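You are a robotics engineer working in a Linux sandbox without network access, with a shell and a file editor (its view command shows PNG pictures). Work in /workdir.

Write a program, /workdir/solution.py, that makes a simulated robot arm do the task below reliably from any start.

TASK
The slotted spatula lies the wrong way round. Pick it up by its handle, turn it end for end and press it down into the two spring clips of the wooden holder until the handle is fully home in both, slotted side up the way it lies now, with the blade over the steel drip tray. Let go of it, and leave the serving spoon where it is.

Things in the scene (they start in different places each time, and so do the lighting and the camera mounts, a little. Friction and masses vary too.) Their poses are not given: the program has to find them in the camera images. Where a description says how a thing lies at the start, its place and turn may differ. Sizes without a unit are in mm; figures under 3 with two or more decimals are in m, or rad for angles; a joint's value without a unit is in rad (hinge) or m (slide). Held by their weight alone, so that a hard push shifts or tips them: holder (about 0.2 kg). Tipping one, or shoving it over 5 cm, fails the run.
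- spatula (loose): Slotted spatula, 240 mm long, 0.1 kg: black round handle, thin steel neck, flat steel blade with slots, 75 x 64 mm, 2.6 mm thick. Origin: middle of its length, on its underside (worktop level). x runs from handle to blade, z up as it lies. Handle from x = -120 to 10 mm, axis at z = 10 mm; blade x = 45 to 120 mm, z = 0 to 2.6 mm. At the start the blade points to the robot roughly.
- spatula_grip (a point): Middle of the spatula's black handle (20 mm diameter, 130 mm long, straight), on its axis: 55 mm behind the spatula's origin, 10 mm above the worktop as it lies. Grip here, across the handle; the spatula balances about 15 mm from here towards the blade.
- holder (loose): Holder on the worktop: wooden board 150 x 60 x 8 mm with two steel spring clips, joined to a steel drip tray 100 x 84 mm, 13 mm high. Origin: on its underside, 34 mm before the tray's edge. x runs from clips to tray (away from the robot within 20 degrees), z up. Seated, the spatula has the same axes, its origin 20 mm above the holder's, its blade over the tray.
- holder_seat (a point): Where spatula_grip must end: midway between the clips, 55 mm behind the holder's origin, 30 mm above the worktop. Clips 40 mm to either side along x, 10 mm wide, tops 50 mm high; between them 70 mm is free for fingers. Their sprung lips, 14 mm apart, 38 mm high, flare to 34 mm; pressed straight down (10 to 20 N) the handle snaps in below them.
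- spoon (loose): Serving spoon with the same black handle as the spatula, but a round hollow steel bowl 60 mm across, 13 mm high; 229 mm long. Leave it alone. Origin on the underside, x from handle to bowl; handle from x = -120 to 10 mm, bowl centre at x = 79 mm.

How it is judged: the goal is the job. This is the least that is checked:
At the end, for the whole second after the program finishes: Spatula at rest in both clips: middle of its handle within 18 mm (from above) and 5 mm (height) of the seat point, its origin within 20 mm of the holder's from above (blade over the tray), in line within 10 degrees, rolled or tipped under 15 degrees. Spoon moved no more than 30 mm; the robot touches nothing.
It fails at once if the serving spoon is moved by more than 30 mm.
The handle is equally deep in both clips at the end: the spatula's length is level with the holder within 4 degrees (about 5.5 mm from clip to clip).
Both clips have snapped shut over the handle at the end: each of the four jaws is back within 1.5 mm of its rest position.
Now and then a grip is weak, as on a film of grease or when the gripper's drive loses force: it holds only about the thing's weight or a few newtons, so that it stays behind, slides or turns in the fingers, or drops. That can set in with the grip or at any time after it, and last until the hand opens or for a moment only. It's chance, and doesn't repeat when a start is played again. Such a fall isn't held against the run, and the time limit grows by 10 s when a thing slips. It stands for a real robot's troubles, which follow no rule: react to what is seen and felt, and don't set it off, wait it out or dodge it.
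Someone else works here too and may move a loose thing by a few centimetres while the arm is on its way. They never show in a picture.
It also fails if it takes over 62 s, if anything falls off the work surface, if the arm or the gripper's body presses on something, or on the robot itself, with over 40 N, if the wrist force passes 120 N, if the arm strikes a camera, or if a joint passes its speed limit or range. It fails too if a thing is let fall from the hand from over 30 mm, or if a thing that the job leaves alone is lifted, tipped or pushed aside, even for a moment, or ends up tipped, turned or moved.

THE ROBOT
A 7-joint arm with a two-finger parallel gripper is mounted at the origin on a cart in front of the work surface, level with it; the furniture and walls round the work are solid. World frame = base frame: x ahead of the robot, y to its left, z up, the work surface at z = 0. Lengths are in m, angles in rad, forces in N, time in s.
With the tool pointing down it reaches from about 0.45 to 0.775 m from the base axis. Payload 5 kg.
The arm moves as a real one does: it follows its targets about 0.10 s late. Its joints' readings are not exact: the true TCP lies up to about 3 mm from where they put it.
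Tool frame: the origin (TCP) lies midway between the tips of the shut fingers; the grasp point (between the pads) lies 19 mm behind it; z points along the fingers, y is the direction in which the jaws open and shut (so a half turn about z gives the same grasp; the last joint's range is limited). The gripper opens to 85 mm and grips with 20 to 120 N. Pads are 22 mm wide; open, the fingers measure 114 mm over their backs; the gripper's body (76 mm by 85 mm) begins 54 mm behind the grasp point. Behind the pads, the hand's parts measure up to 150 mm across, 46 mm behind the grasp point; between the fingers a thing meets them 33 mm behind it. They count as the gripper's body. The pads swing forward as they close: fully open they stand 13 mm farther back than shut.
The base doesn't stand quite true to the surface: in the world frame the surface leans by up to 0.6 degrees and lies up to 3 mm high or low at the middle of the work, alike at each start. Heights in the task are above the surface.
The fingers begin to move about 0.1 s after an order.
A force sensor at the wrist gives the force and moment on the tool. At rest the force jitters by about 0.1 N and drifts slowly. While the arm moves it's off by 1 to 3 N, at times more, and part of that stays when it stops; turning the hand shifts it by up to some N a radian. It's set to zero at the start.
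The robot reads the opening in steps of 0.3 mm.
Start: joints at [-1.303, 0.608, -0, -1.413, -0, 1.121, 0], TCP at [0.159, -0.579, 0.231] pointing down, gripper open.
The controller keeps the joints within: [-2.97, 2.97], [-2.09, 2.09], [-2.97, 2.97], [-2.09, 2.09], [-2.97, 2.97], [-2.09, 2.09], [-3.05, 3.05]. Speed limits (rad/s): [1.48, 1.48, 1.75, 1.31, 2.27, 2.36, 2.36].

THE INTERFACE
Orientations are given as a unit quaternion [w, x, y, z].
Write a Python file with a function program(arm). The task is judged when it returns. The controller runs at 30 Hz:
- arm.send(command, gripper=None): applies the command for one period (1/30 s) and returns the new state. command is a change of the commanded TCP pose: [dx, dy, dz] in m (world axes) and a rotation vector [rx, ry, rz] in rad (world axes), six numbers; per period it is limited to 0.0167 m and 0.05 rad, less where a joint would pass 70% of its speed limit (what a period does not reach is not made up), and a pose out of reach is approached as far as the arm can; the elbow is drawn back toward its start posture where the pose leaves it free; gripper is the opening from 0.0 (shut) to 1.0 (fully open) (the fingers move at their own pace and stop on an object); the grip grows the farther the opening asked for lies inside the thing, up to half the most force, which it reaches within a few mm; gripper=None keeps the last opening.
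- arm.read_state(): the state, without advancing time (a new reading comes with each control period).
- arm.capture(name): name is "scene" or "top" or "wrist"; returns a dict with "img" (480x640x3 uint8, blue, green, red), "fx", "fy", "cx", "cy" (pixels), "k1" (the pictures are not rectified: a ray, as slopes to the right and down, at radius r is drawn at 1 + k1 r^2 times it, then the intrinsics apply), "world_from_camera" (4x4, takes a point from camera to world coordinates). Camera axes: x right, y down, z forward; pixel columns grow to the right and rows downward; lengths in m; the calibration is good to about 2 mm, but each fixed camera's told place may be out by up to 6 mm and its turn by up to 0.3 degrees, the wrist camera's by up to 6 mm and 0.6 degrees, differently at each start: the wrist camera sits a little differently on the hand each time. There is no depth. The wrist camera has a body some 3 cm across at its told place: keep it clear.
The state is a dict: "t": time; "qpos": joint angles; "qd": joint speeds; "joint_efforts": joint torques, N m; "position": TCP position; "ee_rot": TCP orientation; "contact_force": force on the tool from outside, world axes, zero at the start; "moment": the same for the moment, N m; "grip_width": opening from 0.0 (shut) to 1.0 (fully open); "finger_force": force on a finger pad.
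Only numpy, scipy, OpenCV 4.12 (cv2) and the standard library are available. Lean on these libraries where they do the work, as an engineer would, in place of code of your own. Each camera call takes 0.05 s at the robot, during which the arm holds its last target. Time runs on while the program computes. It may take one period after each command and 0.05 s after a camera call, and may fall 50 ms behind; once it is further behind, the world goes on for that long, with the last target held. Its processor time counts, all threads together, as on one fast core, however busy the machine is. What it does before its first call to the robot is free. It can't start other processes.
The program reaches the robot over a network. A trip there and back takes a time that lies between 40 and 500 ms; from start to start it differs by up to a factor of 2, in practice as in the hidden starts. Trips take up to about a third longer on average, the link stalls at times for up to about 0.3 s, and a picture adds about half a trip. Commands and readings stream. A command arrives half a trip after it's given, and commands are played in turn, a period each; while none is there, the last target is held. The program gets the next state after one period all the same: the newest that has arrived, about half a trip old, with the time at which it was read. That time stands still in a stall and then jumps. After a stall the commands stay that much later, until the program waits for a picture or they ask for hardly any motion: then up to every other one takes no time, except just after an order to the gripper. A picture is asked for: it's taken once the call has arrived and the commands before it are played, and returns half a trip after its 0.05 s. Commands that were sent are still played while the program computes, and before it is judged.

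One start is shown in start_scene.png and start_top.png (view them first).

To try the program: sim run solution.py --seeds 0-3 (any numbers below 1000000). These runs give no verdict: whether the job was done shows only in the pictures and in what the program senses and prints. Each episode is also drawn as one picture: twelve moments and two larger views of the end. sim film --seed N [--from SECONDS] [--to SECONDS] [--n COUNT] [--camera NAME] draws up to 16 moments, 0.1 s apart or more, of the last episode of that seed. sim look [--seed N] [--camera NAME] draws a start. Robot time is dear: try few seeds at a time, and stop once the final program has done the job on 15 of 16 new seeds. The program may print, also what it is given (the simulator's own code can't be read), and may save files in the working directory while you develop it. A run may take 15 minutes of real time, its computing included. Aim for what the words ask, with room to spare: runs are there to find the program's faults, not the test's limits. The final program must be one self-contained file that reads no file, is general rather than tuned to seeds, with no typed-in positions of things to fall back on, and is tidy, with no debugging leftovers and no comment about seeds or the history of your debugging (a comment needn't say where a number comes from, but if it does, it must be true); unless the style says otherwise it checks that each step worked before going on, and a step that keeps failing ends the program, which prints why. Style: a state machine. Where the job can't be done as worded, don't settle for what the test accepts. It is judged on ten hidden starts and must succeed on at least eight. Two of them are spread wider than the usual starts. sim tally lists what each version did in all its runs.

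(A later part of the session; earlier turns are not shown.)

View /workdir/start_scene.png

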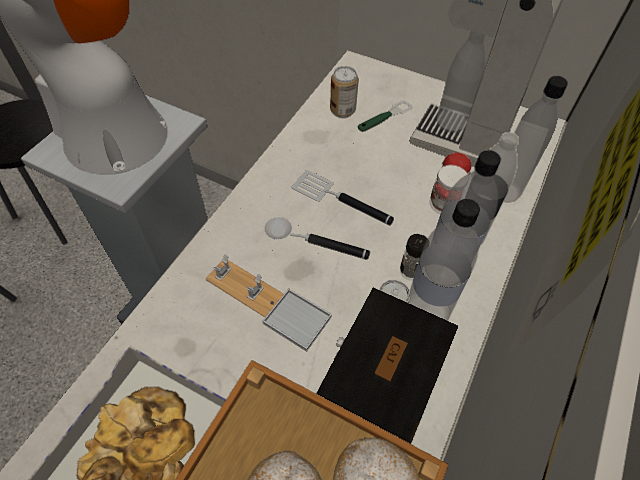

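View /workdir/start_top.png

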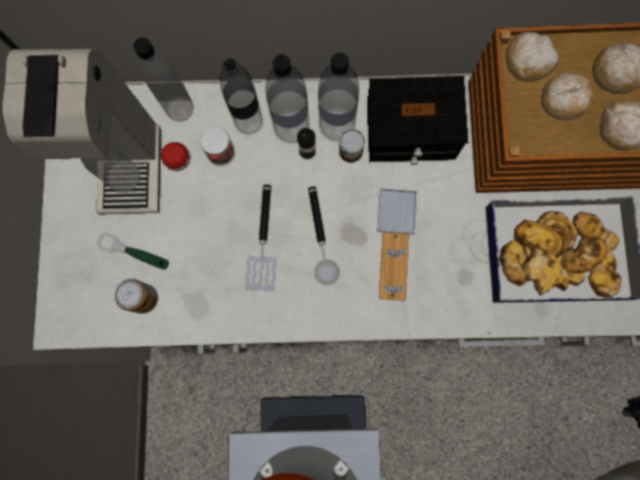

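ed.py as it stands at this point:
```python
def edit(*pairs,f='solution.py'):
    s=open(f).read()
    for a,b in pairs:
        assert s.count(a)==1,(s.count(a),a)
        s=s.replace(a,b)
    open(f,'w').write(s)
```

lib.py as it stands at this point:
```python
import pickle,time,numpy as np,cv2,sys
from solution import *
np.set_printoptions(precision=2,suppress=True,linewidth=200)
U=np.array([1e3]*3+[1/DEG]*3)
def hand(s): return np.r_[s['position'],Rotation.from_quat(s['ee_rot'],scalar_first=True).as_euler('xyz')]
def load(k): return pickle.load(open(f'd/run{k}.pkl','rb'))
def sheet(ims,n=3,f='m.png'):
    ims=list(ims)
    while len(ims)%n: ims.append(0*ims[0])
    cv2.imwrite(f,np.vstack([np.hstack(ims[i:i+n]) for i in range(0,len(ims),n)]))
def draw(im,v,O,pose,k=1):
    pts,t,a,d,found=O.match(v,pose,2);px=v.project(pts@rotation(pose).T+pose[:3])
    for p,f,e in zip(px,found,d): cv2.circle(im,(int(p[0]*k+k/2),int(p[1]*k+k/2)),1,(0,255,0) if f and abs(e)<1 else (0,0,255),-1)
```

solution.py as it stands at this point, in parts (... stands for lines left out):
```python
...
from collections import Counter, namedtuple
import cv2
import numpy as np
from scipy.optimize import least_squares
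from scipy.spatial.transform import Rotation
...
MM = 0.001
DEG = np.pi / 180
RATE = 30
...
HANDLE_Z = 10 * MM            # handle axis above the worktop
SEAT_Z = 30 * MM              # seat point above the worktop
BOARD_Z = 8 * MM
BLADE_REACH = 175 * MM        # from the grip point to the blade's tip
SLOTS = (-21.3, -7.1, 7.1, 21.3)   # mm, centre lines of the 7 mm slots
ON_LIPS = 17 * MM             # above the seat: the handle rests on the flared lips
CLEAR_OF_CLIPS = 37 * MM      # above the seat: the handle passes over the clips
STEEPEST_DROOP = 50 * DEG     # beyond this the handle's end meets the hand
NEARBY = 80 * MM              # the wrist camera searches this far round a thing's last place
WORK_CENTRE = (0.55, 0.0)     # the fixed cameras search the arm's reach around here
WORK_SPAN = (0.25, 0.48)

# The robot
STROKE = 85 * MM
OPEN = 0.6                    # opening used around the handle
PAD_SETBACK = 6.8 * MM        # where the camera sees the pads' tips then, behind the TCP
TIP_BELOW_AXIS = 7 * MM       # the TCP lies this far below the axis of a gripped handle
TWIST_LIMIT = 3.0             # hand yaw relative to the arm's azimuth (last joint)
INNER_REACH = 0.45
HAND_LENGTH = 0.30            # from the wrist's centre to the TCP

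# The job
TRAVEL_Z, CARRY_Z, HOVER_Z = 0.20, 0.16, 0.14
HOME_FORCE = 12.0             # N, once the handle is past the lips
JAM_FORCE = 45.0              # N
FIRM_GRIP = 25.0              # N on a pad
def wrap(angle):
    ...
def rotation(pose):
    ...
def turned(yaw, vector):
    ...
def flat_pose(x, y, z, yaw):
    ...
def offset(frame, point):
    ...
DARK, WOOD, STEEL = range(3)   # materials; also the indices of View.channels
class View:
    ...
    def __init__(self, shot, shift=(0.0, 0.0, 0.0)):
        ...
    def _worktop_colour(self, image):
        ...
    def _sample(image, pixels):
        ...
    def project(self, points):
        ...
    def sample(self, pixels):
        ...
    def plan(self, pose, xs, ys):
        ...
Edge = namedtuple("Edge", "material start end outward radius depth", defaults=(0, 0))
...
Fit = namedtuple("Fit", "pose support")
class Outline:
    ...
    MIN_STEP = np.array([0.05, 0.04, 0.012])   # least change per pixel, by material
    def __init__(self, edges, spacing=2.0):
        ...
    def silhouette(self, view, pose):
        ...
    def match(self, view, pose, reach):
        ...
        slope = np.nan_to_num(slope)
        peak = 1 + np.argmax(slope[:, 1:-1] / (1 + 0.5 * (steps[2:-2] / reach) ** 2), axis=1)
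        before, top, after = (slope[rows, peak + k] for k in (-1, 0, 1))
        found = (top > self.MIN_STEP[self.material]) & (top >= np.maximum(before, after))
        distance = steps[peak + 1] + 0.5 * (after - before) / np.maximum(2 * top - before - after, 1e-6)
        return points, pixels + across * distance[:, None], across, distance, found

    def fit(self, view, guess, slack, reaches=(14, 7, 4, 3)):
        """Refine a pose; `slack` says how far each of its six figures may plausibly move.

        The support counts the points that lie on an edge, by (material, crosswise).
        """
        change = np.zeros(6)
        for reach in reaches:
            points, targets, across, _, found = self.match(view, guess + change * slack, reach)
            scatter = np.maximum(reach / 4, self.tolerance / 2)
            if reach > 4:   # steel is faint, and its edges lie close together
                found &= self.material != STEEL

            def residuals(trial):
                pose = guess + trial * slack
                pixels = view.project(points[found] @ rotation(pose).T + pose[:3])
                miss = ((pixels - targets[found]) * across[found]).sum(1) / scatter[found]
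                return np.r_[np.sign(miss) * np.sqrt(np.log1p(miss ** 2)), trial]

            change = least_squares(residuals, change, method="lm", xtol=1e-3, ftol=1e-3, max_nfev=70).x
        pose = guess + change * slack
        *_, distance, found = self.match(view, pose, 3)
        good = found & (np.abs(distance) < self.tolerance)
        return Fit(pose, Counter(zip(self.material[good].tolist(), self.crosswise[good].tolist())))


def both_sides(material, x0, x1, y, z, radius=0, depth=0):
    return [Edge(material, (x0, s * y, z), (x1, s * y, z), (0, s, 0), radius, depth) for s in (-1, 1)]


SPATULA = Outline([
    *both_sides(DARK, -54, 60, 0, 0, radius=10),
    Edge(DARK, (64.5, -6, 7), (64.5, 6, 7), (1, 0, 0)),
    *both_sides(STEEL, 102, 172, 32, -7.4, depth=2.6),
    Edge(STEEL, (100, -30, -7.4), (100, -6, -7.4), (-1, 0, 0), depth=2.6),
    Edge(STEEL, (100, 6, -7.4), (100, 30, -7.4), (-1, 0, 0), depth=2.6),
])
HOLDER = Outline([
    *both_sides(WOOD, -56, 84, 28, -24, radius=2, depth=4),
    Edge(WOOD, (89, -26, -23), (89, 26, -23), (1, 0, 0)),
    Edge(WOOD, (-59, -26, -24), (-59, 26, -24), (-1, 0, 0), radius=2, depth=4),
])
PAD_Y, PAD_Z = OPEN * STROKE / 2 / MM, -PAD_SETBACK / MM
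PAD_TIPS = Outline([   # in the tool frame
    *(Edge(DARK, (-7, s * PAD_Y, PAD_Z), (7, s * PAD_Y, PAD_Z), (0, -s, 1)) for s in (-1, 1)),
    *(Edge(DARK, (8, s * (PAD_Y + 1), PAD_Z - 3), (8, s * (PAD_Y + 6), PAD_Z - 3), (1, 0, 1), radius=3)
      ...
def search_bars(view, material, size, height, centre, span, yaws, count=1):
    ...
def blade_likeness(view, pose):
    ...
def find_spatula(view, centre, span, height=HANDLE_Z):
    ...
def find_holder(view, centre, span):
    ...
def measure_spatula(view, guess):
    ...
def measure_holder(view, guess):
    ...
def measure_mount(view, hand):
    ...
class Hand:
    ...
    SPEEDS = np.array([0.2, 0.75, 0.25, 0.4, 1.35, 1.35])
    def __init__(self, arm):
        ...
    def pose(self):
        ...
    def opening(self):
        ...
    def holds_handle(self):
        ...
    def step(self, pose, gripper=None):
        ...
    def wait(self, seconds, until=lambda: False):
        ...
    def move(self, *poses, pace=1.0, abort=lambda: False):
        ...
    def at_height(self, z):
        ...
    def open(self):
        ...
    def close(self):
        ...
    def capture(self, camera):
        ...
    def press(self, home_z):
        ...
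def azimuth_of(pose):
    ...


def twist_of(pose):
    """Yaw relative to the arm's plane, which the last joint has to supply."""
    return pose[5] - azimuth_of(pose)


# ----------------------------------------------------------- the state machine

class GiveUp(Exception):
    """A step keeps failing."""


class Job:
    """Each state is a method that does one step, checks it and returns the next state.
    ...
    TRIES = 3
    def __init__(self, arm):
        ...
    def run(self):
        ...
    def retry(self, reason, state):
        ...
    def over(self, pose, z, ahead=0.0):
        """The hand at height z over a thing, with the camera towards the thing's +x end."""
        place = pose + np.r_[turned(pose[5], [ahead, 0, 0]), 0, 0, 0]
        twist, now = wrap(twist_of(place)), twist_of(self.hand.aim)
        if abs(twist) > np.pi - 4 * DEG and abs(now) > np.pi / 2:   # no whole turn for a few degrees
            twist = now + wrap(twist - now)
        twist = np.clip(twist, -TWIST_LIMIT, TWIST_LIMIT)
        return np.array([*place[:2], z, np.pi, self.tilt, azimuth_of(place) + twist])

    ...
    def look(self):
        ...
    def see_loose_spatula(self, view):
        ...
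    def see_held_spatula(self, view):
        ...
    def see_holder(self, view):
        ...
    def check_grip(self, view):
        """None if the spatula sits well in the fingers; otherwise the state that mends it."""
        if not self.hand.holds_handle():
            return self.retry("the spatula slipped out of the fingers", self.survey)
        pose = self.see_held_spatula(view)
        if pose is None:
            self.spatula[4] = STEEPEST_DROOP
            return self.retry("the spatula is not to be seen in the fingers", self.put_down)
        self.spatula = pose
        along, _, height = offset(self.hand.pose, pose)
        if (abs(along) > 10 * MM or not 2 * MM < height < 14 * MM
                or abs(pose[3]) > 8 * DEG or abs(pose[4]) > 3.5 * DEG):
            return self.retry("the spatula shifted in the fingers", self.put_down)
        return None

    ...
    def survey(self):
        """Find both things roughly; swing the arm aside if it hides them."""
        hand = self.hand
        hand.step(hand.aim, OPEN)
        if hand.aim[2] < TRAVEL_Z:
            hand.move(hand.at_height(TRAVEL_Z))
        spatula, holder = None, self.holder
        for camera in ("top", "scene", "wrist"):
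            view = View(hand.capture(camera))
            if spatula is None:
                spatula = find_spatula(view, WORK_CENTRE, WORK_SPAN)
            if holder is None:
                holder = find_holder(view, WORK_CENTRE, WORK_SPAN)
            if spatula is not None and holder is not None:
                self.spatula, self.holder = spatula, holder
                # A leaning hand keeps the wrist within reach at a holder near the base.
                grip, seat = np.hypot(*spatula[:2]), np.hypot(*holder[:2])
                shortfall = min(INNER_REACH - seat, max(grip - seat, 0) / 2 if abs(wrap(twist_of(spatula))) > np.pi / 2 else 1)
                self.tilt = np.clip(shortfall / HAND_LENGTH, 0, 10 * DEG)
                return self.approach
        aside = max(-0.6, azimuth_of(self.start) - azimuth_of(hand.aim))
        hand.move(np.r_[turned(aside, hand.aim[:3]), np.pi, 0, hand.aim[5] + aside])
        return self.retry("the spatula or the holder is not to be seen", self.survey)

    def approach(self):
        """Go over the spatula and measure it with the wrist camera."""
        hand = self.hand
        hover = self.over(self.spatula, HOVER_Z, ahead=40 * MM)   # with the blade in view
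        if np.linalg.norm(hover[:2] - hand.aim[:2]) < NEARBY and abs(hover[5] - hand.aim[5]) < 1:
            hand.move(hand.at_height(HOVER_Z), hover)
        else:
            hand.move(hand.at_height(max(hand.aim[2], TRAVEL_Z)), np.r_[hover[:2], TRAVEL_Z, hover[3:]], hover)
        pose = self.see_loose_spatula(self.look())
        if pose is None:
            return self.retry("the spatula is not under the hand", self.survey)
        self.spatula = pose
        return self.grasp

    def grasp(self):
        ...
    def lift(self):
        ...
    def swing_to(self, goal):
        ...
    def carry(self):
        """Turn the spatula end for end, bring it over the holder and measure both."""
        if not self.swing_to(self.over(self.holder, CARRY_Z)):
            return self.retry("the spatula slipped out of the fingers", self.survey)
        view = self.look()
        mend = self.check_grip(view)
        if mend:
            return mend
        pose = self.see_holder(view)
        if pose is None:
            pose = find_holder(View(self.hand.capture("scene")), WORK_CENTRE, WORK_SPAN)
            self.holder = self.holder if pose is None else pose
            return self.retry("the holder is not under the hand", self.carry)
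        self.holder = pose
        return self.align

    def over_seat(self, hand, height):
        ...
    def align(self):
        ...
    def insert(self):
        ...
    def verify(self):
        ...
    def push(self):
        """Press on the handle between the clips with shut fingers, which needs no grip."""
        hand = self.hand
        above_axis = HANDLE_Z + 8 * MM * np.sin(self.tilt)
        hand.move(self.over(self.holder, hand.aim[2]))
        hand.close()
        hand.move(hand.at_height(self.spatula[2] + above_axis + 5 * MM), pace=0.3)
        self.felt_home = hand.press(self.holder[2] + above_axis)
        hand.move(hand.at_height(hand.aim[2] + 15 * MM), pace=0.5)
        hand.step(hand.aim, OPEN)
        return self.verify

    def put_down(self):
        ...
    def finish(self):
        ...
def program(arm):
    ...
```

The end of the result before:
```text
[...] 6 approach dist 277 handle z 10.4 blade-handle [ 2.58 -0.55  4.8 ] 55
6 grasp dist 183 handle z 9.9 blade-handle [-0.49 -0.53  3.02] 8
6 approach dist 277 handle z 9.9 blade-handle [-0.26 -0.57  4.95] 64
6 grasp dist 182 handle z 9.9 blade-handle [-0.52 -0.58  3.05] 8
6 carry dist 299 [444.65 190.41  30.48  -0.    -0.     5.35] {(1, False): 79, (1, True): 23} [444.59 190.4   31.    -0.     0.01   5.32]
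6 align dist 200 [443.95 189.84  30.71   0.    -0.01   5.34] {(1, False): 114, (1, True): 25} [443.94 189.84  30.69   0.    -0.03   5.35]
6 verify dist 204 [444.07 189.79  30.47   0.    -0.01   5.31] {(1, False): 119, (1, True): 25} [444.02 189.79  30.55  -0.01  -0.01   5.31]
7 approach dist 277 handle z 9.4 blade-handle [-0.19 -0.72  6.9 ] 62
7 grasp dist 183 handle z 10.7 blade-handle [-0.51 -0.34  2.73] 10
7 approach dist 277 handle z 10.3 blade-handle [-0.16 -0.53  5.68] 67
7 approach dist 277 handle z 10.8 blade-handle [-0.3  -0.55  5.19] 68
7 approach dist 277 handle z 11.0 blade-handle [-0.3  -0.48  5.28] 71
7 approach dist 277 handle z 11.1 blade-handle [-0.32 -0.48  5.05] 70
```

```bash
cd /workdir; python3 - <<'E'
from ed import edit
edit(
("Edge(DARK, (64.5, -6, 7), (64.5, 6, 7), (1, 0, 0)),","Edge(DARK, (65, -5, 7), (65, 5, 7), (1, 0, 0)),"),
("*both_sides(STEEL, 102, 172, 32, -7.4, depth=2.6),","*both_sides(STEEL, 102, 172, 32.5, -7.4, depth=2.6),"),
("Edge(STEEL, (100, -30, -7.4), (100, -6, -7.4)","Edge(STEEL, (99.7, -30, -7.4), (99.7, -6, -7.4)"),
("Edge(STEEL, (100, 6, -7.4), (100, 30, -7.4)","Edge(STEEL, (99.7, 6, -7.4), (99.7, 30, -7.4)"),
("reaches=(14, 7, 4, 3)","reaches=(26, 12, 6, 4, 3)"),
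("Edge(WOOD, (-59, -26, -24), (-59, 26, -24)","Edge(WOOD, (-60, -26, -24), (-60, 26, -24)"),
("TWIST_LIMIT = 3.0             # hand yaw relative to the arm's azimuth (last joint)\n",""),
("        twist = np.clip(twist, -TWIST_LIMIT, TWIST_LIMIT)\n",""),
('''"""Yaw relative to the arm's plane, which the last joint has to supply."""''','''"""Yaw relative to the arm's plane.  The last joint supplies it, helped by the elbow near pi."""'''),
)
E
cat > reg.py <<'E'
from lib import *
import glob
ks=[int(a) for a in sys.argv[1:]] or sorted(int(f[5:-4]) for f in glob.glob('d/run*'))
for k in ks:
  sh,_=load(k);m=None
  for i,(t,n,c,s) in enumerate(sh):
    if n!='wrist' or t=='survey': continue
    h=hand(s);t0=time.process_time()
    if m is None: m=measure_mount(View(c),h)
    v=View(c,0 if m is None else rotation(h)@m);msg=f'{k} {i} {t:8s}'
    sl=np.array([.01]*3+[5*DEG]*3)
    def sp(g):
        f=SPATULA.fit(v,g,sl);return f" sp {offset(h,f.pose)*1e3} z={f.pose[2]*1e3:.1f} rp={f.pose[3:5]/DEG} sup={[f.support[a,b] for a in(0,2) for b in(0,1)]}"+('' if measure_spatula(v,g) is not None else ' FAIL')
    if t=='approach':
        g=find_spatula(v,(h[:3]-turned(h[5],[.04,0,0]))[:2],(.08,.08));msg+=' NOTFOUND' if g is None else sp(g)
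    if t=='grasp': msg+=sp(flat_pose(h[0]+.002,h[1]+.002,h[2]-.033,h[5]))
    if t in('lift','carry','align'): msg+=sp(flat_pose(h[0],h[1],h[2]+.007,h[5]))
    if t in('carry','align','verify'):
        g=find_holder(v,h[:2],(.08,.08));p=None if g is None else measure_holder(v,g)
        msg+=' HFAIL' if p is None else f" ho {(p*U)[[0,1,2,5]]} coarse err {offset(p,g)[:2]*1e3}"
        if t=='verify' and p is not None: msg+=sp(p)
    print(msg,'%.2f'%(time.process_time()-t0))
E
python3 reg.py
```

```text
2 1 approach sp [   2.12    1.04 -110.38] z=9.6 rp=[-0.71  0.35] sup=[118, 7, 20, 28] 0.51
2 2 grasp    sp [  0.8   -0.08 -32.96] z=9.1 rp=[-0.83  0.08] sup=[118, 7, 6, 28] 0.10
2 3 lift     sp [0.85 0.68 8.88] z=33.0 rp=[-1.39 -0.3 ] sup=[67, 7, 1, 28] 0.08
2 4 carry    sp [0.72 0.73 9.  ] z=169.0 rp=[-1.28 -0.22] sup=[67, 7, 1, 28] ho [ 414.55 -128.27   30.63   15.91] coarse err [-0.17 -1.98] 0.21
2 5 align    sp [0.73 0.8  8.95] z=68.7 rp=[-1.29 -0.18] sup=[69, 7, 1, 28] ho [ 414.62 -128.49   29.94   15.9 ] coarse err [ 7.2  -0.13] 0.23
2 6 verify   ho [ 414.62 -128.61   29.84   16.01] coarse err [1.52 1.32] sp [  0.72   0.55 -32.36] z=29.2 rp=[ 3.43 -0.61] sup=[89, 7, 8, 26] 0.23
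3 1 approach sp [ -25.95    5.38 -109.6 ] z=10.4 rp=[-0.65 -0.55] sup=[118, 7, 56, 28] 0.44
3 3 approach sp [  -5.43    3.6  -109.17] z=10.8 rp=[-0.18 -0.11] sup=[118, 7, 35, 28] 0.33
3 4 grasp    sp [  0.58   0.84 -31.86] z=10.9 rp=[-0.7 -0.1] sup=[118, 7, 12, 28] 0.07
3 5 lift     sp [0.52 0.53 9.06] z=34.8 rp=[-1.34 -0.65] sup=[71, 5, 2, 28] 0.07
3 6 carry    sp [0.34 0.51 9.12] z=169.1 rp=[-1.71 -0.5 ] sup=[69, 7, 2, 28] ho [459.78 224.23  31.16 -14.01] coarse err [ 0.4  -0.96] 0.21
3 7 align    sp [0.3  0.46 9.25] z=70.0 rp=[-1.89 -0.5 ] sup=[70, 7, 2, 28] ho [459.64 224.67  30.07 -13.99] coarse err [1.22 0.13] 0.28
3 8 carry    sp [0.37 0.52 9.05] z=169.0 rp=[-1.71 -0.55] sup=[70, 7, 2, 27] ho [459.67 224.46  29.06 -14.  ] coarse err [ 2.   -2.11] 0.30
3 9 align    sp [0.33 0.47 9.22] z=69.9 rp=[-1.8  -0.47] sup=[69, 7, 2, 28] ho [459.63 224.86  30.13 -13.99] coarse err [1.   0.18] 0.29
3 10 verify   ho [459.49 224.69  30.43 -13.85] coarse err [-0.58  0.04] sp [  0.09   0.06 -30.68] z=31.1 rp=[ 2.32 -1.11] sup=[85, 7, 12, 27] 0.30
4 1 approach sp [  20.77  -14.42 -109.21] z=10.8 rp=[-0.97  0.12] sup=[118, 7, 2, 28] 0.41
4 5 approach sp [  -0.19   -1.98 -109.41] z=10.6 rp=[-0.28  0.1 ] sup=[118, 7, 22, 28] 0.34
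4 9 approach sp [  -0.19   -2.   -109.46] z=10.6 rp=[-0.36  0.09] sup=[118, 7, 24, 28] 0.35
4 13 approach sp [  -0.2    -1.98 -109.45] z=10.6 rp=[-0.3   0.08] sup=[118, 7, 23, 28] 0.35
5 1 approach sp [ -14.18  -20.17 -128.32] z=11.7 rp=[-0.22  0.03] sup=[109, 7, 42, 28] 0.39
5 5 approach sp [ -41.92    0.5  -129.62] z=10.4 rp=[-0.47 -0.37] sup=[118, 7, 70, 28] 0.41
5 9 approach sp [ -35.23    0.75 -129.67] z=10.3 rp=[-0.57 -0.39] sup=[118, 6, 63, 28] 0.34
5 13 approach sp [ -35.21    0.76 -129.47] z=10.5 rp=[-0.54 -0.2 ] sup=[118, 6, 64, 28] 0.33
6 1 approach sp [ -41.22   -5.23 -129.06] z=10.9 rp=[-0.65  0.03] sup=[118, 7, 66, 28] 0.41
6 2 grasp    sp [  0.48   0.18 -36.53] z=9.9 rp=[-0.7  -0.39] sup=[118, 7, 8, 28] 0.08
6 3 lift     sp [ -0.3    0.28 -17.61] z=10.5 rp=[-1.14  0.33] sup=[65, 7, 4, 23] 0.10
6 6 approach sp [ -37.62   -2.38 -129.9 ] z=10.1 rp=[-1.   -0.21] sup=[118, 6, 65, 26] 0.33
6 7 grasp    sp [  0.51   0.09 -35.61] z=9.9 rp=[-0.64 -0.38] sup=[118, 7, 7, 28] 0.08
6 8 lift     sp [-0.23  0.64  5.77] z=33.8 rp=[-1.37 -0.98] sup=[68, 7, 0, 28] 0.09
6 9 carry    sp [-0.3   0.56  5.94] z=165.9 rp=[-0.69 -0.85] sup=[66, 7, 0, 28] ho [444.62 190.4   30.73   5.34] coarse err [-0.63 -1.28] 0.28
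6 10 align    sp [-0.33  0.56  6.03] z=67.4 rp=[-0.52 -0.8 ] sup=[68, 7, 0, 28] ho [443.93 189.84  30.71   5.34] coarse err [ 1.63 -1.44] 0.27
6 11 verify   ho [444.04 189.79  30.5    5.31] coarse err [1.17 1.81] sp [ -0.02   0.31 -35.07] z=30.6 rp=[ 3.3  -0.68] sup=[89, 7, 8, 28] 0.28
7 1 approach sp [ -34.01    2.15 -130.18] z=9.8 rp=[-0.43 -0.9 ] sup=[118, 7, 62, 27] 0.50
7 2 grasp    sp [  0.81  -0.4  -34.62] z=10.6 rp=[-0.26 -0.13] sup=[118, 7, 9, 28] 0.09
7 3 lift     sp [-0.3   0.55  3.16] z=32.1 rp=[-0.55  4.62] sup=[73, 7, 4, 28] 0.09
7 4 approach sp [ -39.56    0.78 -129.21] z=10.8 rp=[-0.21 -0.25] sup=[118, 6, 68, 28] 0.38
7 7 approach sp [ -46.66    1.84 -128.84] z=11.2 rp=[-0.33 -0.2 ] sup=[118, 6, 71, 27] 0.34
7 10 approach sp [ -46.63    1.8  -128.69] z=11.3 rp=[-0.07 -0.15] sup=[118, 7, 73, 28] 0.35
7 13 approach sp [ -46.63    1.82 -128.7 ] z=11.3 rp=[-0.24 -0.14] sup=[118, 7, 68, 28] 0.35
```

```bash
cd /workdir; python3 - <<'E'
from ed import edit
edit(
('''                # A leaning hand keeps the wrist within reach at a holder near the base.
                grip, seat = np.hypot(*spatula[:2]), np.hypot(*holder[:2])
                shortfall = min(INNER_REACH - seat, max(grip - seat, 0) / 2 if abs(wrap(twist_of(spatula))) > np.pi / 2 else 1)
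                self.tilt = np.clip(shortfall / HAND_LENGTH, 0, 10 * DEG)
''','''                self.tilt = tilt_for_reach(spatula, holder)
'''),
('''# ----------------------------------------------------------- the state machine
''','''def tilt_for_reach(spatula, holder):
    """How far to lean the hand towards the blade, so that the wrist stays clear of the base."""
    grip, seat = np.hypot(*spatula[:2]), np.hypot(*holder[:2])
    if np.cos(twist_of(spatula)) < 0:   # leaning brings the wrist nearer the base at the grip
        shift = min(INNER_REACH - seat, (grip - seat) / 2)
    else:
        shift = INNER_REACH - min(grip, seat)
    return np.clip(shift / HAND_LENGTH, 0, 10 * DEG)


# ----------------------------------------------------------- the state machine
'''),
('''        if not self.hand.holds_handle():
            return self.retry("the spatula slipped out of the fingers", self.survey)
        pose''','''        if not self.hand.holds_handle():
            return self.retry("the spatula slipped out of the fingers", self.approach)
        pose'''),
('''        hover = self.over(self.spatula, HOVER_Z, ahead''','''        hand.step(hand.aim, OPEN)
        hover = self.over(self.spatula, HOVER_Z, ahead'''),
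('''        if not self.swing_to(self.over(self.holder, CARRY_Z)):
            return self.retry("the spatula slipped out of the fingers", self.survey)
        view = self.look()
''','''        if not self.swing_to(self.over(self.holder, CARRY_Z)):
            return self.retry("the spatula slipped out of the fingers", self.survey)
        view = self.look()
        self.spatula = flat_pose(*self.hand.pose[:3], self.hand.pose[5])   # where to look if it fell
'''),
)
E
cat solution.py harness.txt > dev.py; sim run dev.py --seeds 3; sim run dev.py --seeds 111-115 | cut -c1-230
```

```text
seed 3: ran (23.57 s, 1.31 s of it while the program computed)
  peaks (forces smoothed over 0.04 s; joint_speed as a share of its limit): {'wrist_N': 34.82, 'joint_speed': 0.53}; upsets: ['spatula was moved 25 mm at 3.6 s']
  printed:
      0.5 survey   w=51.0 ff=0 sp=[ 622. -246.   10.    0.    0.  152.] q7=0.00 ho=[488.  -72.7  30.    0.    0.    3. ] tilt=0.0
      5.4 approach w=51.0 ff=0 sp=[ 609.  -216.5   11.6   -0.1   -0.1  152.7] q7=-2.79
      8.7 grasp    w=17.6 ff=59 sp=[ 607.6 -217.    10.3   -0.5   -0.   152.6] q7=-2.85
      9.9 lift     w=17.6 ff=59 inhand=[0.2 0.5 6.3] [ 2.7 -0.1 -0.2]
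     13.4 carry    w=17.6 ff=59 inhand=[0.1 0.4 6.5] [ 2.2 -0.  -0.1] ho=[486.8 -66.4  29.6   3.1]
     15.1 align    w=17.6 ff=59 inhand=[0.1 0.5 6.6] [ 1.9 -0.  -0.2] ho=[487.  -66.8  29.7   3.1] rel=[-0.3  0.4 37. ] [ 1.9 -0.  -0.1]
       press True end above -0.4 24.2:-0 19.7:-0 19.0:0 19.0:0 18.2:1 16.7:1 15.9:4 14.9:9 13.7:11 12.9:12 11.8:11 10.7:9 9.9:8 8.7:6 7.6:5 6.6:3 5.4:1 4.3:-1 3.3:-2 2.1:-1 1.1:-1 1.0:-1 0.7:-1 0.0:-0 -0.1:-1 -0.4:13
     19.8 insert   w=50.7 ff=0
     21.1 verify   w=51.0 ff=0 ho=[487.2 -66.5  29.7   3.3] rel=[-0.1 -0.3  0.4] [ 1.1 -0.8 -0. ]
    The spatula is home in both clips.
     21.8 finish   w=51.0 ff=0
    saved 8
seed 3 drawn, picture: /workdir/pics/film_9_3.png
1 run
seed 111: ran (21.31 s, 0.82 s of it while the program computed)
  peaks (forces smoothed over 0.04 s; joint_speed as a share of its limit): {'wrist_N': 37.53, 'joint_speed': 0.56}
  printed:
      0.5 survey   w=51.3 ff=0 sp=[ 616.   72.   10.    0.    0. -160.] q7=0.00 ho=[ 461.1 -181.5   30.     0.     0.     6. ] tilt=0.0
      4.0 approach w=51.0 ff=0 sp=[ 613.    79.7   12.4   -0.1    0.6 -158.5] q7=2.83 mount=[ 2.4 -1.6 -1.6]
      7.1 grasp    w=17.6 ff=59 sp=[ 613.    79.1   11.5   -0.3    0.1 -158.6] q7=2.85
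      8.2 lift     w=17.6 ff=59 inhand=[-0.2  0.4  5.8] [-1.3 -0.7 -0.1]
     12.1 carry    w=17.6 ff=59 inhand=[-0.3  0.5  6. ] [-1.  -0.5  0. ] ho=[ 465.8 -173.    30.9    6.2]
     13.6 align    w=17.6 ff=59 inhand=[-0.3  0.4  6.1] [-0.8 -0.3  0.1] ho=[ 465.  -173.3   30.8    6.2] rel=[ 0.7  0.3 37.3] [-0.8 -0.3  0.1]
       press True end above -1.1 21.3:0 19.1:1 19.0:1 18.1:1 16.6:1 15.5:4 14.1:11 13.0:12 11.7:12 10.5:11 9.2:9 7.9:7 6.6:5 5.3:2 3.9:0 2.5:-3 1.3:-1 1.0:-1 0.5:-1 -0.0:-0 -0.4:0 -1.0:4 -1.1:16
     17.8 insert   w=49.4 ff=0
     18.9 verify   w=51.0 ff=0 ho=[ 465.  -173.3   30.4    6.4] rel=[ 0.3 -0.1  0.1] [-0.5 -0.6 -0.1]
    The spatula is home in both clips.
     19.6 finish   w=51.0 ff=0
    saved 11
seed 112: ran (22.32 s, 0.98 s of it while the program computed)
  peaks (forces smoothed over 0.04 s; joint_speed as a share of its limit): {'wrist_N': 39.56, 'joint_speed': 0.56}
  printed:
      0.5 survey   w=51.0 ff=0 sp=[ 550. -156.   10.    0.    0.  168.] q7=0.00 ho=[428.5 135.6  30.    0.    0.  -15. ] tilt=0.1
      4.4 approach w=51.0 ff=0 sp=[ 546.2 -163.1    8.8   -0.8   -0.3  169.6] q7=2.94 mount=[-0.4 -3.8 -0.9]
      7.6 grasp    w=17.6 ff=59 sp=[ 545.4 -163.3   10.    -0.7   -0.   169.6] q7=2.89
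      8.8 lift     w=17.6 ff=59 inhand=[-0.1  0.3  6.5] [ 3.1 -0.   0. ]
     12.5 carry    w=17.6 ff=59 inhand=[-0.1  0.4  6.3] [ 1.5 -0.3  0.1] ho=[425.3 130.3  31.3 -15.9]
     14.1 align    w=17.6 ff=59 inhand=[-0.2  0.4  6.7] [ 1.3 -0.1  0.1] ho=[424.9 130.   30.3 -15.9] rel=[ 0.2  0.4 38.4] [ 1.3 -0.1  0.1]
       press True end above -0.3 22.4:-1 19.3:-1 19.0:-0 18.9:-0 17.6:-0 16.2:2 15.6:8 14.4:10 13.3:11 12.4:11 11.1:10 10.2:8 9.2:7 7.9:5 7.0:3 5.8:1 4.7:-1 3.7:-3 2.4:-2 1.3:-2 1.0:-2 0.8:-2 0.2:-1 -0.1:-1 -0.3:14
     18.6 insert   w=50.2 ff=0
     19.9 verify   w=51.0 ff=0 ho=[425.  130.1  30.2 -15.8] rel=[ 0.1 -0.1  0.6] [ 0.9 -0.3 -0. ]
    The spatula is home in both clips.
     20.6 finish   w=51.0 ff=0
    saved 10
seed 113: ran (23.37 s, 0.78 s of it while the program computed)
  peaks (forces smoothed over 0.04 s; joint_speed as a share of its limit): {'wrist_N': 36.68, 'joint_speed': 0.56}
  printed:
      0.5 survey   w=51.0 ff=0 sp=[ 652. -153.   10.    0.    0.  164.] q7=-0.00 ho=[485.  116.3  30.    0.    0.    3. ] tilt=0.0
      5.1 approach w=51.0 ff=0 sp=[ 646.4 -153.    10.5   -1.6   -0.3  165.6] q7=-2.83 mount=[-4.6 -1.  -2.5]
      8.3 grasp    w=17.6 ff=59 sp=[ 645.3 -154.3   10.8   -2.    -0.3  165.5] q7=-2.89
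      9.4 lift     w=17.6 ff=59 inhand=[0.  0.5 6.6] [ 0.  0. -0.]
     13.3 carry    w=17.6 ff=59 inhand=[-0.1  0.5  6.6] [ 0.  -0.  -0.1] ho=[481.6 111.6  31.1   4.1]
     14.9 align    w=17.6 ff=59 inhand=[-0.1  0.5  6.7] [ 0.  -0.1 -0.1] ho=[481.3 112.5  30.3   4.1] rel=[ 0.2 -1.  37.9] [ 0.  -0.1 -0. ]
       press True end above -0.8 28.0:0 21.6:-1 19.2:-0 19.0:-0 18.8:0 17.4:-0 16.2:0 15.5:5 14.2:9 13.2:10 12.3:10 11.1:9 10.2:8 9.2:6 8.0:4 7.1:3 5.9:1 4.7:-1 3.7:-3 2.5:-2 1.4:-2 1.0:-2 0.9:-1 0.2:-1 -0.1:-1 -0.3:-1 -0.8:14
     19.6 insert   w=49.4 ff=0
     20.9 verify   w=51.0 ff=0 ho=[481.5 111.8  30.4   4.3] rel=[0.2 0.2 0.3] [ 2.7 -0.5 -0. ]
    The spatula is home in both clips.
     21.6 finish   w=51.0 ff=0
    saved 12
seed 114: ran (21.07 s, 0.88 s of it while the program computed)
  peaks (forces smoothed over 0.04 s; joint_speed as a share of its limit): {'wrist_N': 32.53, 'joint_speed': 0.57}
  printed:
      0.5 survey   w=51.3 ff=0 sp=[ 535.  108.   10.    0.    0. -164.] q7=0.00 ho=[521.1 -64.5  30.    0.    0.    6. ] tilt=0.0
      4.1 approach w=51.0 ff=0 sp=[ 539.4  115.2   11.    -0.3   -0.  -164.9] q7=2.99 mount=[ 2.4 -0.6 -5.3]
      7.2 grasp    w=17.6 ff=59 sp=[ 539.2  114.8   10.4   -0.8   -0.2 -164.9] q7=2.99
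      8.2 lift     w=17.6 ff=59 inhand=[0.  0.5 6. ] [-0.7 -0.5 -0.1]
     12.0 carry    w=17.6 ff=59 inhand=[-0.1  0.5  6. ] [-0.7 -0.5 -0.1] ho=[528.9 -53.7  31.4   7.4]
     13.4 align    w=17.6 ff=59 inhand=[-0.1  0.5  6.2] [ 2.2 -0.9 -0.1] ho=[528.2 -54.2  31.    7.4] rel=[ 0.7  0.4 37.6] [ 2.2 -0.8 -0.1]
       press True end above -1.4 20.1:0 19.0:1 18.9:1 17.6:1 16.1:1 14.8:7 13.5:12 12.2:13 10.9:12 9.6:10 8.3:8 6.9:5 5.5:3 4.1:1 2.6:-0 1.3:-1 0.9:-0 0.4:-1 -0.1:-0 -0.6:-0 -1.1:0 -1.4:14
     17.5 insert   w=50.5 ff=0
     18.7 verify   w=51.0 ff=0 ho=[528.2 -54.3  30.7   7.7] rel=[ 0.  -0.1  0.3] [ 3.6 -1.4 -0.2]
    The spatula is home in both clips.
     19.4 finish   w=51.0 ff=0
    saved 9
seed 115: ran (36.39 s, 1.07 s of it while the program computed)
  peaks (forces smoothed over 0.04 s; joint_speed as a share of its limit): {'wrist_N': 38.54, 'joint_speed': 0.56}
  printed:
      0.4 survey   w=51.6 ff=0 sp=[ 601. -324.   10.    0.    0.  168.] q7=0.00 ho=[ 437.3 -146.9   30.     0.     0.    12. ] tilt=0.0
      3.9 approach w=51.0 ff=0 sp=[ 601.8 -320.7    8.9    0.2   -0.1  168.7] q7=2.73 mount=[-2.1 -0.3 -8.2]
      6.8 grasp    w=17.6 ff=59 sp=[ 601.9 -320.7    9.5   -0.6   -0.5  168.7] q7=2.80
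      7.8 lift     w=17.6 ff=59 inhand=[-0.3  0.5  6.3] [ 2.2 -0.6 -0.2]
    11.9 s: the spatula shifted in the fingers; going to put_down.
     11.9 carry    w=17.6 ff=59 inhand=[15.1 -1.9 33.3] [ 1.4 47.5  5.2] ho=[ 437.3 -146.9   30.    12. ]
     17.9 put_down w=49.4 ff=0
     19.5 approach w=51.0 ff=0 sp=[ 601.8 -320.2    8.7   -0.3   -0.7  168.8] q7=2.79 mount=[-2.1 -0.3 -8.2]
     22.4 grasp    w=17.6 ff=59 sp=[ 601.8 -320.2    9.6   -0.6   -0.4  168.8] q7=2.82
     23.4 lift     w=17.6 ff=59 inhand=[-0.3  0.4  6.3] [ 2.2 -0.5 -0.2]
     27.5 carry    w=17.6 ff=59 inhand=[-0.1  0.7  5.3] [ 0.1 -2.4 -0.5] ho=[ 443.  -142.3   30.5   11.2]
     29.0 align    w=17.6 ff=59 inhand=[-0.4  0.5  6.8] [ 2.2 -0.4 -0.1] ho=[ 441.9 -143.    30.1   11.2] rel=[ 0.9  0.2 38.9] [ 2.2 -0.3  0.3]
       press True end above -0.9 20.1:0 19.1:1 19.0:1 18.5:1 17.4:1 16.2:1 15.2:7 14.1:10 13.0:11 12.1:12 10.9:10 9.9:9 8.9:8 7.9:6 7.0:5 5.9:3 4.7:1 3.7:-1 2.6:0 1.6:-0 1.0:-0 0.9:-0 0.4:-0 0.0:0 -0.2:0 -0.7:0 -0.9:13
     32.9 insert   w=50.5 ff=0
     34.0 verify   w=51.0 ff=0 ho=[ 441.9 -142.9   29.7   11.4] rel=[ 0.5 -0.1  0. ] [-2.5 -1.1 -0.2]
    The spatula is home in both clips.
     34.8 finish   w=51.0 ff=0
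    saved 13
seed 111 drawn, picture: /workdir/pics/film_14_111.png
seed 112 drawn, picture: /workdir/pics/film_14_112.png
seed 113 drawn, picture: /workdir/pics/film_14_113.png
seed 114 drawn, picture: /workdir/pics/film_14_114.png
seed 115 drawn, picture: /workdir/pics/film_14_115.png
5 run
```

```bash
cd /workdir; sim film --seed 115 --from 8 --to 19 --n 16; cat > t7.py <<'E'
from lib import *
sh,log=load(13)
sheet([c['img'] for t,n,c,s in sh if t in('carry','verify')])
for t,c,s in log[::4]:
    if t=='put_down' or (t=='carry' and s['t']<12): print(t,'%.1f'%s['t'],np.array(s['position'])*1e3,s['contact_force'],np.array(s['moment'])*100,'%.1f %.1f'%(s['grip_width']*85,s['finger_force']))
E
python3 t7.py; sim tally
```

View /workdir/m.png

```text
picture: /workdir/pics/part_0_115.png
carry 7.9 [ 601.83 -320.68   27.48] [ 2.41  1.48 -0.57] [ 4.56 -6.37 -1.29] 17.6 58.6
carry 8.0 [ 601.82 -320.65   27.58] [ 2.34  1.27 -1.34] [ 3.48 -7.23 -0.58] 17.6 58.6
carry 8.2 [ 601.65 -320.52   33.87] [ 1.94  1.27 -2.8 ] [ 3.26 -6.7  -0.91] 17.6 58.6
carry 8.3 [ 601.64 -320.58   54.26] [ 2.58  0.75 -2.61] [ 3.51 -5.74 -1.58] 17.6 58.6
carry 8.4 [ 601.89 -320.68   85.84] [ 2.01 -0.1  -0.69] [ 3.54 -7.44 -1.48] 17.6 58.6
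carry 8.6 [ 602.02 -320.43  118.96] [2.44 1.23 0.42] [-1.58 -8.17 -1.57] 17.6 58.6
carry 8.7 [ 601.43 -311.73  145.64] [ 1.17 -1.52  0.05] [-10.15  -6.96  -2.01] 17.6 58.6
carry 8.8 [ 599.08 -284.09  158.24] [ 2.82 -1.31  0.31] [-8.81 -9.09 -1.3 ] 17.6 58.6
carry 9.0 [ 593.17 -242.75  159.91] [ 0.38  0.42 -0.62] [ 4.4  -7.48 -0.35] 17.6 58.6
carry 9.1 [ 584.11 -200.95  159.98] [ 0.78  0.46 -1.56] [ 6.2  -6.09  1.29] 17.6 58.6
carry 9.2 [ 572.29 -160.99  159.99] [ 0.23  1.61 -0.67] [ 5.99 -6.39  0.14] 17.6 58.6
carry 9.4 [ 557.87 -123.06  159.99] [ 1.76  2.99 -0.81] [ 5.74 -4.44  0.19] 17.6 58.6
carry 9.5 [541.26 -87.65 160.  ] [ 0.55  2.16 -1.31] [11.87 -1.41 -0.01] 17.6 58.6
carry 9.6 [527.06 -62.   160.02] [-1.05  2.55  0.21] [13.96  2.9   0.6 ] 17.6 58.6
carry 9.8 [520.43 -51.22 160.02] [-0.18  2.55 -0.16] [11.82  4.04  1.25] 17.6 58.6
carry 9.9 [519.6  -50.02 159.99] [ 0.24  0.75 -0.84] [ 2.6  -1.21  1.67] 17.6 58.6
carry 10.0 [519.55 -50.   159.96] [ 0.24  1.   -0.64] [ 2.11 -0.74 -0.22] 17.6 58.6
carry 10.2 [519.55 -50.   159.96] [-0.22  0.83 -0.84] [ 1.05 -0.42  1.64] 17.6 58.6
carry 10.3 [519.55 -50.   159.96] [ 0.92  0.24 -1.83] [1.98 0.09 1.03] 17.6 58.6
carry 10.4 [519.55 -50.   159.96] [-0.82  0.3  -0.87] [ 1.14 -0.19  0.08] 17.6 58.6
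carry 10.6 [519.55 -50.   159.96] [ 0.24 -0.81  0.48] [ 0.32  0.13 -0.28] 17.6 58.6
carry 10.7 [519.55 -50.   159.96] [ 0.18 -0.38 -1.09] [0.67 0.37 0.26] 17.6 58.6
carry 10.8 [517.93 -52.38 159.94] [ 1.97 -1.41 -1.3 ] [ 5.97 -4.52 -1.07] 17.6 58.6
carry 11.0 [510.32 -63.87 159.97] [ 0.69 -0.88 -1.36] [ 4.68 -6.57 -1.64] 17.6 58.6
carry 11.1 [495.9  -83.82 159.98] [ 1.55 -1.07 -0.35] [-1.59 -2.17 -2.51] 17.6 58.6
carry 11.2 [ 479.87 -103.66  159.99] [ 0.5  -3.54 -1.42] [-2.13 -2.31 -2.08] 17.6 58.6
carry 11.4 [ 460.75 -124.57  159.99] [ 0.52 -1.05 -0.77] [-5.45 -1.23 -2.82] 17.6 58.6
carry 11.5 [ 445.65 -139.37  159.97] [ 1.05 -2.22 -0.96] [-8.15  2.99 -3.33] 17.6 58.6
carry 11.6 [ 438.32 -146.09  159.98] [ 0.73 -2.48 -0.82] [-8.05  3.05 -3.52] 17.6 58.6
put_down 12.2 [ 437.28 -146.9   159.98] [ 1.52 -1.39 -0.69] [-3.01 -2.47 -3.47] 17.6 58.6
put_down 12.3 [ 437.6  -146.64  159.96] [ 1.46 -2.07 -0.44] [-5.85  1.29 -4.96] 17.6 58.6
put_down 12.4 [ 443.12 -141.7   159.96] [ 0.87 -1.87 -0.2 ] [-7.53  2.85 -4.63] 17.6 58.6
put_down 12.5 [ 455.63 -129.79  159.97] [ 0.51 -1.63 -0.48] [-7.96  1.46 -3.16] 17.6 58.6
put_down 12.7 [ 474.51 -109.82  159.97] [-0.01 -3.38 -1.64] [-4.73 -1.13 -3.57] 17.6 58.6
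put_down 12.8 [491.93 -88.98 159.97] [ 1.35 -2.39 -1.56] [-3.03 -1.34 -3.66] 17.6 58.6
put_down 12.9 [507.47 -68.06 159.96] [ 1.23 -1.51 -1.07] [ 3.35 -5.77 -2.45] 17.6 58.6
put_down 13.1 [516.73 -54.25 159.93] [1.36 0.14 0.02] [ 6.52 -4.37 -1.28] 17.6 58.6
put_down 13.2 [519.36 -50.16 159.92] [ 0.33 -0.67  0.79] [ 0.46 -2.6  -1.79] 17.6 58.6
put_down 13.3 [519.52 -49.98 159.93] [ 0.13 -1.33 -1.34] [-1.04  2.65 -0.91] 17.6 58.6
put_down 13.5 [519.53 -49.99 159.94] [-1.03 -0.31  0.47] [ 0.39  1.82 -0.85] 17.6 58.6
put_down 13.6 [519.53 -49.99 159.94] [-0.15  0.25 -0.91] [-0.7   1.23  0.8 ] 17.6 58.6
put_down 13.8 [519.53 -49.99 159.95] [-0.3  -0.31 -1.84] [ 2.45  0.79 -0.27] 17.6 58.6
put_down 13.9 [519.52 -49.99 159.95] [-1.12  0.96 -1.23] [0.6  0.61 1.61] 17.6 58.6
put_down 14.0 [519.54 -49.99 159.95] [-0.19 -0.06 -0.43] [2.53 0.31 0.53] 17.6 58.6
put_down 14.2 [519.76 -50.31 159.95] [ 1.27  1.42 -0.62] [8.09 1.71 2.31] 17.6 58.6
put_down 14.3 [524.12 -57.19 159.98] [ 0.32  1.74 -1.5 ] [13.06  6.68  2.07] 17.6 58.6
put_down 14.4 [537.47 -80.35 160.  ] [ 1.17  3.63 -1.7 ] [13.13  0.93  0.94] 17.6 58.6
put_down 14.6 [ 554.09 -114.29  160.01] [ 1.3   2.92 -0.01] [ 7.09 -5.37  0.44] 17.6 58.6
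put_down 14.7 [ 569.06 -151.69  159.99] [-0.79  1.11 -1.13] [ 6.04 -4.89 -0.51] 17.6 58.6
put_down 14.8 [ 581.53 -191.17  159.99] [2.22 3.15 0.5 ] [ 6.71 -4.75 -0.48] 17.6 58.6
put_down 14.9 [ 591.29 -232.54  160.  ] [ 3.13  0.71 -0.78] [ 3.07 -5.81 -0.43] 17.6 58.6
put_down 15.1 [ 598.02 -274.93  160.  ] [ 1.87  0.11 -2.5 ] [-5.06 -9.41 -2.41] 17.6 58.6
put_down 15.2 [ 600.9  -306.75  159.91] [ 3.33 -0.17 -0.37] [-9.7  -7.19 -2.73] 17.6 58.6
put_down 15.3 [ 601.6  -319.59  159.86] [ 2.63 -0.29 -0.34] [-5.2  -6.55 -3.08] 17.6 58.6
put_down 15.5 [ 600.52 -320.42  159.35] [ 3.19  1.25 -0.8 ] [ 3.69 -8.55 -1.64] 17.6 58.6
put_down 15.6 [ 595.07 -319.47  157.1 ] [ 2.47  1.93 -0.65] [ 2.77 -9.6  -1.49] 17.6 58.6
put_down 15.8 [ 585.24 -317.67  153.01] [ 2.68  1.57 -0.86] [ 3.81 -6.19 -2.59] 17.6 58.6
put_down 15.9 [ 574.34 -315.54  148.45] [ 2.42  1.09 -0.68] [ 3.18 -6.76 -1.95] 17.6 58.6
put_down 16.0 [ 563.41 -313.29  143.86] [ 2.32  1.38 -0.94] [ 2.39 -6.98 -1.46] 17.6 58.6
put_down 16.1 [ 554.51 -311.4   138.59] [1.   1.23 0.17] [ 3.96 -0.24 -0.93] 17.6 58.6
put_down 16.3 [ 553.79 -311.18  130.35] [0.54 1.69 0.08] [ 5.78  1.07 -0.89] 17.6 58.6
put_down 16.4 [ 561.6  -312.7   118.78] [ 2.06  0.55 -0.7 ] [ 3.26 -5.1  -2.48] 17.6 58.6
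put_down 16.6 [ 570.97 -314.53  105.92] [ 2.7   1.17 -0.12] [ 3.19 -6.45 -1.56] 17.6 58.6
put_down 16.7 [ 578.99 -316.12   92.75] [ 1.67  1.69 -0.7 ] [ 1.93 -6.16 -0.35] 17.6 58.6
put_down 16.8 [ 585.66 -317.44   79.45] [3.12 0.98 0.25] [ 3.04 -6.28 -0.83] 17.6 58.6
put_down 16.9 [ 590.92 -318.49   66.16] [ 2.45  1.07 -0.35] [ 2.94 -5.97 -1.77] 17.6 58.6
put_down 17.1 [ 595.05 -319.32   52.87] [ 1.89  1.61 -0.82] [ 1.87 -6.78 -1.83] 17.6 58.6
put_down 17.2 [ 598.07 -319.91   39.56] [ 2.3   1.13 -0.71] [ 1.55 -4.87 -0.53] 17.6 58.6
put_down 17.4 [ 599.9  -320.28   26.28] [ 2.51  1.58 -0.04] [ 3.1  -6.54 -1.35] 17.6 58.6
put_down 17.5 [ 601.02 -320.48   14.78] [ 2.69  1.6  -1.29] [ 2.92 -5.19 -0.79] 17.6 58.6
put_down 17.6 [ 601.61 -320.57    8.65] [ 2.1   1.53 -1.64] [ 3.85 -6.73 -1.53] 17.6 58.6
put_down 17.8 [ 601.78 -320.64    7.49] [ 2.4   1.19 -0.68] [ 2.7  -5.29 -0.66] 20.1 1.0
put_down 17.9 [ 601.86 -320.68    7.51] [2.39 1.12 0.12] [ 3.23 -5.11 -1.39] 39.4 0.0
version 1, probe.py: 1 runs, on seeds 1; peak wrist force 2 N, highest fall 0 mm, largest shift of a thing to be left alone 0 mm
version 2, probe2.py: 1 runs, on seeds 1; peak wrist force 46 N, highest fall 0 mm, largest shift of a thing to be left alone 0 mm
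version 3, dev.py: 3 runs, on seeds 1-3; peak wrist force 45 N, highest fall 0 mm, largest shift of a thing to be left alone 0 mm
version 4, dev.py: 1 runs, on seeds 3; peak wrist force 2 N, highest fall 0 mm, largest shift of a thing to be left alone 0 mm
version 5, dev.py: 2 runs, on seeds 120,127; peak wrist force 39 N, highest fall 0 mm, largest shift of a thing to be left alone 0 mm
version 6, dev.py: 6 runs, on seeds 3,111-115; peak wrist force 40 N, highest fall 1 mm, largest shift of a thing to be left alone 0 mm
The program as it stands hasn't run.
```

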